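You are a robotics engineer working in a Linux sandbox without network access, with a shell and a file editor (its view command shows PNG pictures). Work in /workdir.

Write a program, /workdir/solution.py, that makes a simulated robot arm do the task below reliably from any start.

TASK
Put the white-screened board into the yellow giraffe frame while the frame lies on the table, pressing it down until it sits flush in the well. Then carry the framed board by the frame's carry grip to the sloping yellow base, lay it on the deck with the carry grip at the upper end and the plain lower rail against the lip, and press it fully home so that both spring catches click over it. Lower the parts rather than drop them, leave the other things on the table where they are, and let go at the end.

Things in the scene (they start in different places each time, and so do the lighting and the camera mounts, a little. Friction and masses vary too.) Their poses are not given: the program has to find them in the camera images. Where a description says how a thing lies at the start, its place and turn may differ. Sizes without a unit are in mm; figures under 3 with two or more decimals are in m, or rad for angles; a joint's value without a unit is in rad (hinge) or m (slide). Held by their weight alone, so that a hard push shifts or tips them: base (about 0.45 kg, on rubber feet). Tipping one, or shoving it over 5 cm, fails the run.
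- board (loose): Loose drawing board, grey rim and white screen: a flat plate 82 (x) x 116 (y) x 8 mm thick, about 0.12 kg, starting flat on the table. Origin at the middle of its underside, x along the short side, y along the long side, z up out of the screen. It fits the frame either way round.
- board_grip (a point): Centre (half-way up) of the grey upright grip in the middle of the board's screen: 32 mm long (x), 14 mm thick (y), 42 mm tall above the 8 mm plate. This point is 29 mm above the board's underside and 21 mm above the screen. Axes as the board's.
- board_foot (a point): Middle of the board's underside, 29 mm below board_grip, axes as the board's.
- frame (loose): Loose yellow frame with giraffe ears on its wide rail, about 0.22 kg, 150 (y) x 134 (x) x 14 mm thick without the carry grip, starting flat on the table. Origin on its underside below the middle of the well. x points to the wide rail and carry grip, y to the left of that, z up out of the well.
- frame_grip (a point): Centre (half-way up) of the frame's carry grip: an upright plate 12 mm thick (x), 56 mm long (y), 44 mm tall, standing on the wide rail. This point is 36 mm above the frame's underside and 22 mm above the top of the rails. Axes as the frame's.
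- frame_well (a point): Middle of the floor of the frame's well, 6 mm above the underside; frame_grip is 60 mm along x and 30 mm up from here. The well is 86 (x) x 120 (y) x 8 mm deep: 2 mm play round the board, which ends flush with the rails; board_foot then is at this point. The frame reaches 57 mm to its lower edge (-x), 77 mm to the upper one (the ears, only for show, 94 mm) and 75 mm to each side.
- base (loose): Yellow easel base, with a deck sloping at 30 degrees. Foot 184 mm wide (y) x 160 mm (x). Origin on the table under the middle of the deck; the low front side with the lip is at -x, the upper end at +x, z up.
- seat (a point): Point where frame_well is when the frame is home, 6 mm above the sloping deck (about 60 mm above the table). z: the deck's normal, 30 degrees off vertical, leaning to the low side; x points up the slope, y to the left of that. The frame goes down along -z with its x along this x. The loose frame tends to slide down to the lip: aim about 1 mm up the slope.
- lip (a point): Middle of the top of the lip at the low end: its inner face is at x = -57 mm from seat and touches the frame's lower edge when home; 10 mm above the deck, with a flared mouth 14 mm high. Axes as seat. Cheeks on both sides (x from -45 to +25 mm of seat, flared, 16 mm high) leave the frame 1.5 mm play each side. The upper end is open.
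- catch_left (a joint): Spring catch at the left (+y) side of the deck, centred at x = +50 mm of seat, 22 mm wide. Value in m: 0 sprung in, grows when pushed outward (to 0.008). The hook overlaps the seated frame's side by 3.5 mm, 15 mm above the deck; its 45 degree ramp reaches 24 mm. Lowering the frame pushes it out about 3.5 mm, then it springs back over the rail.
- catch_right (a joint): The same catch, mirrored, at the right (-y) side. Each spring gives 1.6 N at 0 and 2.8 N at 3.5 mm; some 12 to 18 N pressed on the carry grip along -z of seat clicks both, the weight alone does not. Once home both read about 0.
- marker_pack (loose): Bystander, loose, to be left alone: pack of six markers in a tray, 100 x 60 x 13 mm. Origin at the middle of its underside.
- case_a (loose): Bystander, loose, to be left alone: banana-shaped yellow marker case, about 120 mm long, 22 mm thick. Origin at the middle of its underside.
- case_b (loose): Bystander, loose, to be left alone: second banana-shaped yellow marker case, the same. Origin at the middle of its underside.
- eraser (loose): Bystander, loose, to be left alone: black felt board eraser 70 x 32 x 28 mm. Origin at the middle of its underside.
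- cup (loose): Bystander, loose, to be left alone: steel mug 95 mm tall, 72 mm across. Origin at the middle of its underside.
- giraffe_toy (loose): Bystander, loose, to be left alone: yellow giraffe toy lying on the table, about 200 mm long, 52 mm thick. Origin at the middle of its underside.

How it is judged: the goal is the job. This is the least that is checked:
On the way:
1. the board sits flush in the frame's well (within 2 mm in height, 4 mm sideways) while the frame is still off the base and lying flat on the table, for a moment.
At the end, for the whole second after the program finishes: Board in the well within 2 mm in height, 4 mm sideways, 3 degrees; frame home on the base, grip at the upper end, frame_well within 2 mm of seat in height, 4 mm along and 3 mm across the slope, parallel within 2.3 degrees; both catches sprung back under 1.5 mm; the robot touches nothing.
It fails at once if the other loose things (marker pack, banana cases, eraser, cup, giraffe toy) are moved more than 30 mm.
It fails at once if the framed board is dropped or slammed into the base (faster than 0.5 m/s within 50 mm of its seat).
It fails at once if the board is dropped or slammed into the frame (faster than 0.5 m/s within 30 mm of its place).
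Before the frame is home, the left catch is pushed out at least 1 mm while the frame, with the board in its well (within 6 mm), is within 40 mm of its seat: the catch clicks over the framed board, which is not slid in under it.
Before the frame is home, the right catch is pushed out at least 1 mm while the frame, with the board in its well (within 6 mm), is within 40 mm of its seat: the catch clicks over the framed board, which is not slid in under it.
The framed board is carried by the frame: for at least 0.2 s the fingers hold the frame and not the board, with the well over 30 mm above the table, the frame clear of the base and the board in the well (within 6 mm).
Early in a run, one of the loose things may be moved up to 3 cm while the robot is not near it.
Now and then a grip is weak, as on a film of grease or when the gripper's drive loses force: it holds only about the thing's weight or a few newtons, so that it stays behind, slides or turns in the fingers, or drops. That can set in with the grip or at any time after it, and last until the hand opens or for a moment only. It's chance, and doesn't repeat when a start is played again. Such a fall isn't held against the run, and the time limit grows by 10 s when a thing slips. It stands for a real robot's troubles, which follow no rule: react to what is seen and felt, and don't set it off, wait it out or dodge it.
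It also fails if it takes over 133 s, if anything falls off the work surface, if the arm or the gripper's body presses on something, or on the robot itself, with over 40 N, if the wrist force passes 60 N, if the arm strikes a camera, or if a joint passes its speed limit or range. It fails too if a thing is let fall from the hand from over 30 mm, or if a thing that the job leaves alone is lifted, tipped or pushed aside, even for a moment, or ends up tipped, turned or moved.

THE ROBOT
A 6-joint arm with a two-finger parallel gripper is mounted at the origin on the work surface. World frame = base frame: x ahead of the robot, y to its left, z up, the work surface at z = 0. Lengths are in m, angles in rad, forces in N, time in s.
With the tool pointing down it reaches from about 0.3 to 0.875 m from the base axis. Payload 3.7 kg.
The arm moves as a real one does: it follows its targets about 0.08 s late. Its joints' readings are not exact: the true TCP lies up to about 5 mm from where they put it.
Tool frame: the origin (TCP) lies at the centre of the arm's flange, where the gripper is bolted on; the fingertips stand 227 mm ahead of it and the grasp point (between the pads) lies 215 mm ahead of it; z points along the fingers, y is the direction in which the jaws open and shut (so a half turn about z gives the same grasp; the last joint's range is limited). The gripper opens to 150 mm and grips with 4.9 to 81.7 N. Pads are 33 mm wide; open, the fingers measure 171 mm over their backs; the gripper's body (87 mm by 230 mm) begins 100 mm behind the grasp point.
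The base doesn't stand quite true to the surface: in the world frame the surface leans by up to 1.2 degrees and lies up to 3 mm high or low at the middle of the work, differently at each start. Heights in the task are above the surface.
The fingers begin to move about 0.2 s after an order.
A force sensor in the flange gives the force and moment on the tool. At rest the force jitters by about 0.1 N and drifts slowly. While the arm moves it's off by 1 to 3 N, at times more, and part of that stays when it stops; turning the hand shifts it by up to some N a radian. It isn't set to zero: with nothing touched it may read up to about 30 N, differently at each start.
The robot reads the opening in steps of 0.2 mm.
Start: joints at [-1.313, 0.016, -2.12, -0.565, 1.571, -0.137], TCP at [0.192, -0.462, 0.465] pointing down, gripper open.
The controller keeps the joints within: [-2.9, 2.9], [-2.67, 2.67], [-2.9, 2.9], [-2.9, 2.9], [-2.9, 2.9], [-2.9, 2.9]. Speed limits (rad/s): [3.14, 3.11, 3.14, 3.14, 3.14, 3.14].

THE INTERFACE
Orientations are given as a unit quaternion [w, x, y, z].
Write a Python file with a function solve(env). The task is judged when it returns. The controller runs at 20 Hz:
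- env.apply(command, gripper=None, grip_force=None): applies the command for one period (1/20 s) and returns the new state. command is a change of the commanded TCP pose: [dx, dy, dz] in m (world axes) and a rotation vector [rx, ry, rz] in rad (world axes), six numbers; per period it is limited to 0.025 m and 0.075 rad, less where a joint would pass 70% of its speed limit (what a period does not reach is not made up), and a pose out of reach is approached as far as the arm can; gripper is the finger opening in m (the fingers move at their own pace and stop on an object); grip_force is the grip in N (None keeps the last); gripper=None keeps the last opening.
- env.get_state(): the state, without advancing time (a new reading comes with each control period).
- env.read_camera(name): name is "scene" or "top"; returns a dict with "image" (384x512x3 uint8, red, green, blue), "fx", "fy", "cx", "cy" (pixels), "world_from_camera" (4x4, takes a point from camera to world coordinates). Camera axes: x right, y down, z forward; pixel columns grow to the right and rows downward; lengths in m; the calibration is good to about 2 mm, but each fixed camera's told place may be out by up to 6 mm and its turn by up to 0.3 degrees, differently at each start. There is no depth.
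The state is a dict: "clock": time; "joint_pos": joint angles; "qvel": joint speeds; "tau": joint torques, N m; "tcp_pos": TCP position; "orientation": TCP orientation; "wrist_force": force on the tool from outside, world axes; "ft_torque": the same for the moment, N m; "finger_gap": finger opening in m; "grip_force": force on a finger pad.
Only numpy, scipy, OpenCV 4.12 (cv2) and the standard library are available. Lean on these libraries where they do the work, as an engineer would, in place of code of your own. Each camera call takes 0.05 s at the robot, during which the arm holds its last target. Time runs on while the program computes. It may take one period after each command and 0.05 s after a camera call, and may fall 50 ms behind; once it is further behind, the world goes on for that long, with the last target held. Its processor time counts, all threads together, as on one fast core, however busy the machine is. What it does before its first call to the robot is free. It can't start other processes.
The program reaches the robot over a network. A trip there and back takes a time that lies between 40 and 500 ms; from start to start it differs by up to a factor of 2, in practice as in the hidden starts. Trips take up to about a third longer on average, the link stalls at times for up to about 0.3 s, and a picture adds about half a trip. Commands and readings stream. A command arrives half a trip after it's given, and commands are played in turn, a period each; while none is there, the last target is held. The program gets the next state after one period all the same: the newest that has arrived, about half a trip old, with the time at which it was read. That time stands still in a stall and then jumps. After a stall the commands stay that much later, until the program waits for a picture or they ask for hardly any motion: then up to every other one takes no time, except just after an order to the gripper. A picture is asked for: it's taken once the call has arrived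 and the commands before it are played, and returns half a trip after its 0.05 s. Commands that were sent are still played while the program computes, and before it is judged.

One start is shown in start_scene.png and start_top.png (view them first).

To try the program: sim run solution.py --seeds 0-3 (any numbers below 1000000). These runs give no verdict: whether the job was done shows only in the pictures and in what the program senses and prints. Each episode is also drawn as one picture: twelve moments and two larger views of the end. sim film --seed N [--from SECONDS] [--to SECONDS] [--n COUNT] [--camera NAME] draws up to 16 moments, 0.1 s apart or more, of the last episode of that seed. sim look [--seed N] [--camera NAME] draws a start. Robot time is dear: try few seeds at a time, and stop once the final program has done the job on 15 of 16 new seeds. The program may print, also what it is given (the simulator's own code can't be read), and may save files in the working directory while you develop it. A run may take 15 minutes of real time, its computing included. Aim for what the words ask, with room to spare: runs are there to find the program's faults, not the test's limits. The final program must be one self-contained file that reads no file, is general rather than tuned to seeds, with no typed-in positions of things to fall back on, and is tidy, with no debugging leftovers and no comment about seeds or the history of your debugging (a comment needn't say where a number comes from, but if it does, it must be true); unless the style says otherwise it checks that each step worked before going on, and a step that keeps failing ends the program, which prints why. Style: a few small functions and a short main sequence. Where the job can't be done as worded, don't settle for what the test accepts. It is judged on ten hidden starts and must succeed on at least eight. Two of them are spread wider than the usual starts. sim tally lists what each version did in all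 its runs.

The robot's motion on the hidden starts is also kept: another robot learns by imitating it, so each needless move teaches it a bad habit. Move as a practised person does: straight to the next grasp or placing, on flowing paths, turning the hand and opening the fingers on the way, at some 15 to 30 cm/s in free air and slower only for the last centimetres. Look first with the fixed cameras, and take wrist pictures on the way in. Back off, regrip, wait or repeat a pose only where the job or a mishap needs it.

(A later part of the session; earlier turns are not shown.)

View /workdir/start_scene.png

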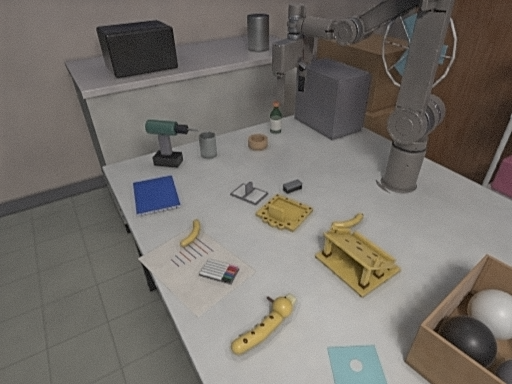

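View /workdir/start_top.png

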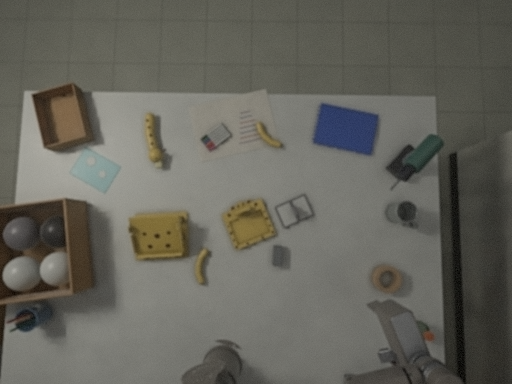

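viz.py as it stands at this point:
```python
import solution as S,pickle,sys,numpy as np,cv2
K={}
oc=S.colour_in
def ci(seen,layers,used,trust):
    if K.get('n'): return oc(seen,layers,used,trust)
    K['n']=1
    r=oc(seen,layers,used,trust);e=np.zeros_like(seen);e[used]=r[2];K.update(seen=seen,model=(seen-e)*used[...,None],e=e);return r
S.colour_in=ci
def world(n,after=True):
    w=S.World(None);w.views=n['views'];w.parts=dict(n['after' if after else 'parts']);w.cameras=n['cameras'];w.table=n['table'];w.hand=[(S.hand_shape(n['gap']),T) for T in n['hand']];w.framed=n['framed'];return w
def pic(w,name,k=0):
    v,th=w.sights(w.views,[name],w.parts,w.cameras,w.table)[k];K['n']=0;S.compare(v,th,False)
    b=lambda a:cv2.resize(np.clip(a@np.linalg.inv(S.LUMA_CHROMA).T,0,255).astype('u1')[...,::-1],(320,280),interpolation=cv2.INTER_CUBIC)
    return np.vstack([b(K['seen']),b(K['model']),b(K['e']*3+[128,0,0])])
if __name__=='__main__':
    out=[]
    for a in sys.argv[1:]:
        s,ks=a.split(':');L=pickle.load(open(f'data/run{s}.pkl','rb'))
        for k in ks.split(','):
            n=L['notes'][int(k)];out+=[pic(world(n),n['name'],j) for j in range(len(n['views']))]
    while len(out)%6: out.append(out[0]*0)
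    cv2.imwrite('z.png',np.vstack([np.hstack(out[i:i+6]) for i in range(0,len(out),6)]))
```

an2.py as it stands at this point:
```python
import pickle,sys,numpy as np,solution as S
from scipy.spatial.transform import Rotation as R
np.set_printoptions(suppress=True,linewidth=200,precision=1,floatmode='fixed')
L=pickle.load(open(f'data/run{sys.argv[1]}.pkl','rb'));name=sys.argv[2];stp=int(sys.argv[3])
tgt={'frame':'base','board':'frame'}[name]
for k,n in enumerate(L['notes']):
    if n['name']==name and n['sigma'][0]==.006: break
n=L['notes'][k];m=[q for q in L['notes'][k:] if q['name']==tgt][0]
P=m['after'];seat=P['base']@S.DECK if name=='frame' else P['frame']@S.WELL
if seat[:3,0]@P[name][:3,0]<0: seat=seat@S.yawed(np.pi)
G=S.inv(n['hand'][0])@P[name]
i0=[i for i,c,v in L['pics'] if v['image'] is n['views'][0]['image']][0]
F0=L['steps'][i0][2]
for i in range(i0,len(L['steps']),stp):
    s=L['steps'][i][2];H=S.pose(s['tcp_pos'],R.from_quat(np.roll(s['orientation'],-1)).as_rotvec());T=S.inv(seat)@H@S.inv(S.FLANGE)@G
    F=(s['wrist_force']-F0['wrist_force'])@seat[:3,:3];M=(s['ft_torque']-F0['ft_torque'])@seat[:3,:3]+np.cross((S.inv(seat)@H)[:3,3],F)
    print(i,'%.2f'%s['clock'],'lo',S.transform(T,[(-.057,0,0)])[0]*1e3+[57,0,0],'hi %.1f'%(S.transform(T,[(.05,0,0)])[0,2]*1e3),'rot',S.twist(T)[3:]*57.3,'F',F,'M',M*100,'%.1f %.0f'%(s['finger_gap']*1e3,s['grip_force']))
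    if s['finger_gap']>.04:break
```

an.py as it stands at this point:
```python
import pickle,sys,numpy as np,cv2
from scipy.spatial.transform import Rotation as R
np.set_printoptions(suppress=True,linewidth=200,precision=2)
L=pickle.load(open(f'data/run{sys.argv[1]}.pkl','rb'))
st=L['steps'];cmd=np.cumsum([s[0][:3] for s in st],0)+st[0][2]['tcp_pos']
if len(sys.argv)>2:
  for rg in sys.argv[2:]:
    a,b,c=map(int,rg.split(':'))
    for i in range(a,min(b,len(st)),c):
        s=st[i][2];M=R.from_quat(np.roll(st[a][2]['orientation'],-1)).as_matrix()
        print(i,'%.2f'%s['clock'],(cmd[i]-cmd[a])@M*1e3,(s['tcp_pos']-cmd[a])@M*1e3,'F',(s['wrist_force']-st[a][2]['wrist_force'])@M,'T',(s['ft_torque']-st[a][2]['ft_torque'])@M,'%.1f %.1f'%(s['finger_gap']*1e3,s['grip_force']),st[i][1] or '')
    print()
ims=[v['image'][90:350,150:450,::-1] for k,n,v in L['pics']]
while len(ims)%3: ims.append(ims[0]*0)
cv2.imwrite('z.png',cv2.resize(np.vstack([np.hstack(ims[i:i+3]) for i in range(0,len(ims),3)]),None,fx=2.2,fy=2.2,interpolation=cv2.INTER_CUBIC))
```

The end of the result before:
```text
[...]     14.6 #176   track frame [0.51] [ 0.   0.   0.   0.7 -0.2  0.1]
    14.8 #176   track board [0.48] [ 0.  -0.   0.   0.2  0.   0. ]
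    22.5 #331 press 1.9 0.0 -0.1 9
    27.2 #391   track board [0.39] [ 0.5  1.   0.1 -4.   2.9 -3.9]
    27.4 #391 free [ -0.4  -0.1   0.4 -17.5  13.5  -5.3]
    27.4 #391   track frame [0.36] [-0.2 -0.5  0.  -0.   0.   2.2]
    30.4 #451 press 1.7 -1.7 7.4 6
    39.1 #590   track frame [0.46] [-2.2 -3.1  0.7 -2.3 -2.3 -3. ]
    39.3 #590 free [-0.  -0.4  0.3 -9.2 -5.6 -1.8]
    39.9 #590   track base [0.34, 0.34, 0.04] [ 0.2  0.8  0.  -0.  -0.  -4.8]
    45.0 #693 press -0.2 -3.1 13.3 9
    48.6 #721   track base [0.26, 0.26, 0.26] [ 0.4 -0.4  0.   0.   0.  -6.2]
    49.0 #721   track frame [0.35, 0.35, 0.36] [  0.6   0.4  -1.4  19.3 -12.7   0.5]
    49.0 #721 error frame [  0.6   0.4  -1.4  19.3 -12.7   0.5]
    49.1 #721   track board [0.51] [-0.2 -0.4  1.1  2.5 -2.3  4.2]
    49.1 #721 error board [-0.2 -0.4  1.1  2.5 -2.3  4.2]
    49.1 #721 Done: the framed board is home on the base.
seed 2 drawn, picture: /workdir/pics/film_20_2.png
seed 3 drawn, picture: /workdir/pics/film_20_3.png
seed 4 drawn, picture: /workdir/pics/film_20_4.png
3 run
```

```bash
cd /workdir; python3 viz.py 2:3,5,6,8 3:3,4,5,6,7 4:2,7; for s in 2 3; do python3 an2.py $s frame 5 | tail -n +5; done; python3 an.py 4 77:140:3 | cut -c1-160;  python3 viz.py 2:3,5,6,8 3:3,4,5,6,7
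```

View /workdir/z.png

```text
332 22.15 lo [2.5 0.5 5.1] hi 22.9 rot [ 0.1 -9.6 -0.0] F [ 0.9 -1.7  1.1] M [ 0.4 42.3 12.5] 11.9 45
337 22.38 lo [4.3 0.2 5.4] hi 23.3 rot [ 0.0 -9.7  0.0] F [ 1.3 -0.0  0.8] M [ 1.4 62.9  0.6] 11.9 45
342 22.64 lo [ 4.5 -0.2  5.8] hi 21.7 rot [-0.0 -8.6  0.1] F [ 0.0 -2.4  3.5] M [42.9 24.7 -5.7] 11.9 45
347 22.90 lo [ 4.1 -0.0  5.7] hi 19.5 rot [-0.0 -7.4  0.0] F [-0.1 -0.7  8.0] M [12.1  1.3 -2.4] 11.9 45
352 23.14 lo [ 3.9 -0.0  5.7] hi 17.5 rot [-0.0 -6.4  0.0] F [ 0.4 -0.9  9.0] M [11.6 -2.7 -6.4] 11.9 45
357 23.41 lo [2.7 0.4 5.0] hi 14.4 rot [ 0.1 -5.1  0.0] F [ 0.7 -1.6  2.3] M [-1.7 12.5  6.7] 11.9 45
362 23.66 lo [2.4 0.5 5.1] hi 12.5 rot [ 0.1 -4.0 -0.0] F [ 0.0 -1.7  2.0] M [7.8 6.6 8.0] 11.9 45
367 23.89 lo [2.3 0.4 5.2] hi 10.7 rot [ 0.1 -3.0 -0.0] F [ 0.8 -1.5  2.9] M [ 8.9 22.8  8.4] 11.9 45
372 24.12 lo [2.2 0.4 5.2] hi 8.9 rot [ 0.1 -1.9 -0.0] F [ 1.1 -0.8  2.4] M [-3.3 25.3  8.5] 11.9 45
377 24.40 lo [1.9 0.4 5.2] hi 6.6 rot [ 0.1 -0.7 -0.0] F [ 0.7 -1.5  2.0] M [22.3 10.9  1.6] 11.9 45
382 24.64 lo [2.1 0.3 5.0] hi 5.1 rot [ 0.0 -0.0  0.0] F [ 0.0 -0.8  2.2] M [17.2 14.4 -0.3] 11.9 45
387 24.90 lo [1.8 0.3 2.4] hi 2.4 rot [ 0.1 -0.0 -0.0] F [ 1.2 -1.0  2.3] M [14.6 12.9  1.8] 11.9 45
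392 25.14 lo [1.4 0.3 0.1] hi 0.1 rot [ 0.1  0.0 -0.0] F [ 1.0 -1.0  2.5] M [17.6  2.3  1.6] 11.9 45
397 25.40 lo [ 2.3 -0.2 -1.4] hi -0.7 rot [-0.1 -0.4  0.1] F [-0.4  3.1 25.1] M [  98.7 -118.0   -0.2] 11.9 45
402 25.64 lo [ 2.5 -0.3 -1.7] hi -0.8 rot [-0.1 -0.5  0.1] F [ 0.2  3.5 27.0] M [  94.2 -121.1   -5.3] 11.9 45
407 25.90 lo [ 2.6 -0.5 -1.9] hi -0.9 rot [-0.1 -0.5  0.2] F [ 1.4  4.0 30.5] M [  91.9 -131.2   -7.8] 11.9 45
412 26.15 lo [ 0.2 -0.0 -3.1] hi -2.7 rot [-0.0 -0.2  0.1] F [ 2.4 -0.6  3.7] M [19.9  5.4 -3.8] 28.1 0
417 26.40 lo [-1.0  0.4 -3.6] hi -3.6 rot [ 0.1 -0.0  0.0] F [ 2.1 -0.7  3.8] M [20.3 -3.9 -2.9] 43.9 0
359 26.80 lo [ 2.1 -1.8 11.5] hi 27.4 rot [-0.3 -8.5 -0.0] F [-1.1 -0.4 -0.4] M [10.5 14.2  0.2] 11.9 45
364 27.05 lo [ 3.5 -0.6  5.1] hi 23.0 rot [-0.1 -9.6 -0.0] F [-0.3  1.0  1.1] M [-0.7 30.7 -3.2] 11.9 45
369 27.31 lo [ 4.6 -0.5  6.0] hi 22.8 rot [-0.1 -9.1 -0.0] F [-1.4  0.3  1.7] M [ 4.4 -2.5  2.6] 11.9 45
374 27.55 lo [ 4.4 -0.3  6.0] hi 21.0 rot [-0.1 -8.0 -0.0] F [-1.6  2.1  3.6] M [-27.4 -28.2  10.6] 11.9 45
379 27.80 lo [ 4.1 -0.5  6.0] hi 18.9 rot [-0.1 -6.9 -0.0] F [-1.3  0.3  8.8] M [ 11.6 -35.6   1.6] 11.9 45
384 28.04 lo [ 3.7 -0.5  5.8] hi 16.9 rot [-0.1 -6.0 -0.0] F [-0.5  1.9  7.3] M [-29.3 -29.2   3.9] 11.9 45
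389 28.31 lo [ 2.5 -0.5  5.4] hi 14.1 rot [-0.1 -4.7  0.0] F [-0.1  2.3  1.8] M [-1.1 -0.1 12.8] 11.9 45
394 28.56 lo [ 2.6 -0.7  5.5] hi 12.7 rot [-0.1 -3.8  0.0] F [-0.1  2.1  1.9] M [-2.3 -6.6 10.8] 11.9 45
399 28.79 lo [ 2.5 -0.6  5.6] hi 10.9 rot [-0.1 -2.9  0.0] F [-0.4  2.3  2.3] M [-6.6 -7.3 11.0] 11.9 45
404 29.06 lo [ 2.4 -0.6  5.7] hi 8.9 rot [-0.1 -1.7 -0.0] F [-0.2  2.1  1.8] M [  0.0 -10.5  13.4] 11.9 45
409 29.29 lo [ 2.0 -0.6  5.6] hi 7.1 rot [-0.1 -0.8  0.0] F [-1.0  2.2  2.3] M [  0.4 -37.5  12.9] 11.9 45
414 29.54 lo [ 2.0 -0.6  5.6] hi 5.7 rot [-0.1 -0.1 -0.0] F [-0.5  1.9  2.0] M [  4.4 -11.7   9.9] 11.9 45
419 29.81 lo [ 2.0 -0.7  3.6] hi 3.5 rot [-0.1  0.0  0.0] F [0.5 2.1 2.4] M [ -1.6 -15.2  18.5] 11.9 45
424 30.04 lo [ 2.0 -0.6  1.7] hi 1.7 rot [-0.1  0.0  0.0] F [1.8 2.3 2.6] M [-9.2 -0.4 21.7] 11.9 45
429 30.30 lo [ 1.5 -0.8  0.3] hi 0.3 rot [-0.1  0.0  0.0] F [1.2 0.6 3.5] M [10.7 -0.2 16.1] 11.9 45
434 30.55 lo [ 1.8 -0.7 -1.3] hi -0.7 rot [-0.1 -0.3 -0.1] F [ 6.3 -2.8 14.9] M [76.6 -1.1  8.4] 11.9 45
439 30.79 lo [ 2.0 -0.6 -1.6] hi -0.8 rot [-0.0 -0.4 -0.1] F [ 1.5 -3.6 25.5] M [ 51.3 -64.9   5.7] 11.9 45
444 31.04 lo [ 2.0 -0.6 -1.6] hi -0.8 rot [-0.0 -0.4 -0.1] F [ 1.4 -3.8 25.4] M [ 55.6 -60.7   5.8] 11.9 45
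449 31.30 lo [ 2.1 -0.6 -1.8] hi -0.9 rot [-0.0 -0.5 -0.1] F [ 2.1 -3.9 29.6] M [ 54.9 -80.3   3.5] 11.9 45
454 31.52 lo [-0.3 -1.0 -3.1] hi -2.9 rot [-0.1 -0.1 -0.0] F [1.8 0.2 4.0] M [ -6.2 -13.2   3.4] 31.2 0
459 31.80 lo [-1.4 -1.0 -2.7] hi -2.8 rot [-0.2  0.1 -0.0] F [ 1.7 -0.3  3.3] M [  6.6 -12.6  -0.7] 43.9 0
77 7.74 [0. 0. 0.] [ 0.28  0.17 -1.02] F [0. 0. 0.] T [0. 0. 0.] 44.1 0.0 {'gripper': 0.044}
80 7.90 [-2.41 -0.34  4.71] [ 0.27  0.14 -0.96] F [-0.11 -0.46  0.02] T [ 0.01  0.01 -0.  ] 44.1 0.0 
83 8.03 [-9.94 -1.42 19.76] [ 0.27  0.12 -0.76] F [-0.43 -0.47 -0.14] T [ 0.02 -0.    0.  ] 44.1 0.0 
86 8.18 [-16.41  -2.34  36.74] [ 0.27  0.11 -0.68] F [-0.48 -0.19  0.02] T [0.01 0.01 0.01] 44.1 0.0 
89 8.35 [-17.88  -2.54  49.62] [ 0.23  0.1  -0.53] F [-0.39 -0.45 -0.14] T [0.01 0.01 0.  ] 44.1 0.0 
92 8.50 [-17.91  -2.54  57.81] [-1.61 -0.66  2.31] F [-0.55  0.32 -1.09] T [ 0.01  0.02 -0.  ] 44.1 0.0 
95 8.64 [-17.91  -2.54  59.89] [-8.11 -1.49 15.27] F [ 0.82  0.1  -0.91] T [-0.01  0.01 -0.  ] 44.1 0.0 
98 8.77 [-17.91  -2.54  59.93] [-14.61  -1.92  31.36] F [-0.66 -0.56 -0.16] T [-0.01 -0.05 -0.02] 44.1 0.0 
101 8.93 [-17.91  -2.54  59.93] [-17.79  -2.48  45.72] F [-0.39 -0.11 -0.72] T [-0.01 -0.01  0.02] 44.1 0.0 
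104 9.09 [-17.91  -2.54  59.93] [-17.85  -2.4   56.08] F [-0.03  0.09 -0.96] T [-0.    0.01 -0.02] 44.1 0.0 
107 9.24 [-17.91  -2.54  59.93] [-17.84  -2.42  59.49] F [-0.57 -0.4  -1.17] T [ 0.01 -0.04  0.  ] 44.1 0.0 
110 9.38 [-17.91  -2.54  59.93] [-17.84  -2.47  59.36] F [-0.72  0.23 -1.24] T [-0.02 -0.03 -0.  ] 44.1 0.0 
113 9.54 [-17.91  -2.54  59.93] [-17.84  -2.48  59.35] F [-0.83  0.33 -1.26] T [ 0.01 -0.01 -0.01] 27.6 0.0 
116 9.70 [-17.91  -2.54  59.67] [-17.84  -2.48  59.33] F [-0.66  0.14 -2.34] T [-0.15 -0.01 -0.  ] 14.0 30.0 
119 9.83 [-17.94  -2.39  50.13] [-17.84  -2.48  59.33] F [-0.62 -0.08 -1.37] T [-0.05 -0.05  0.  ] 14.0 15.7 
122 9.98 [-17.18  -1.34  20.22] [-17.84  -2.48  59.33] F [-0.25 -0.15 -1.45] T [-0.01 -0.04  0.  ] 14.0 11.1 
125 10.15 [-5.5   6.85 -5.89] [-17.84  -2.48  59.33] F [-0.66 -0.12 -1.36] T [ 0.   -0.04  0.01] 14.0 11.0 
128 10.28 [ 23.13  25.88 -12.  ] [-17.84  -2.48  59.33] F [-0.46 -0.22 -1.55] T [-0.01 -0.03 -0.  ] 14.0 11.0 
131 10.45 [ 56.85  48.17 -12.04] [-17.92  -1.77  55.52] F [-0.85 -0.    1.93] T [ 0.07 -0.03  0.01] 14.0 11.0 
134 10.59 [ 90.63  70.49 -12.  ] [-17.71  -0.96  32.74] F [-1.01  0.4   1.72] T [ 0.02 -0.05 -0.  ] 13.8 11.0 
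137 10.74 [101.89  77.94 -11.98] [-10.84   3.31  -1.67] F [-1.1   0.39 -1.11] T [ 0.08 -0.11  0.01] 0.7 0.0
```

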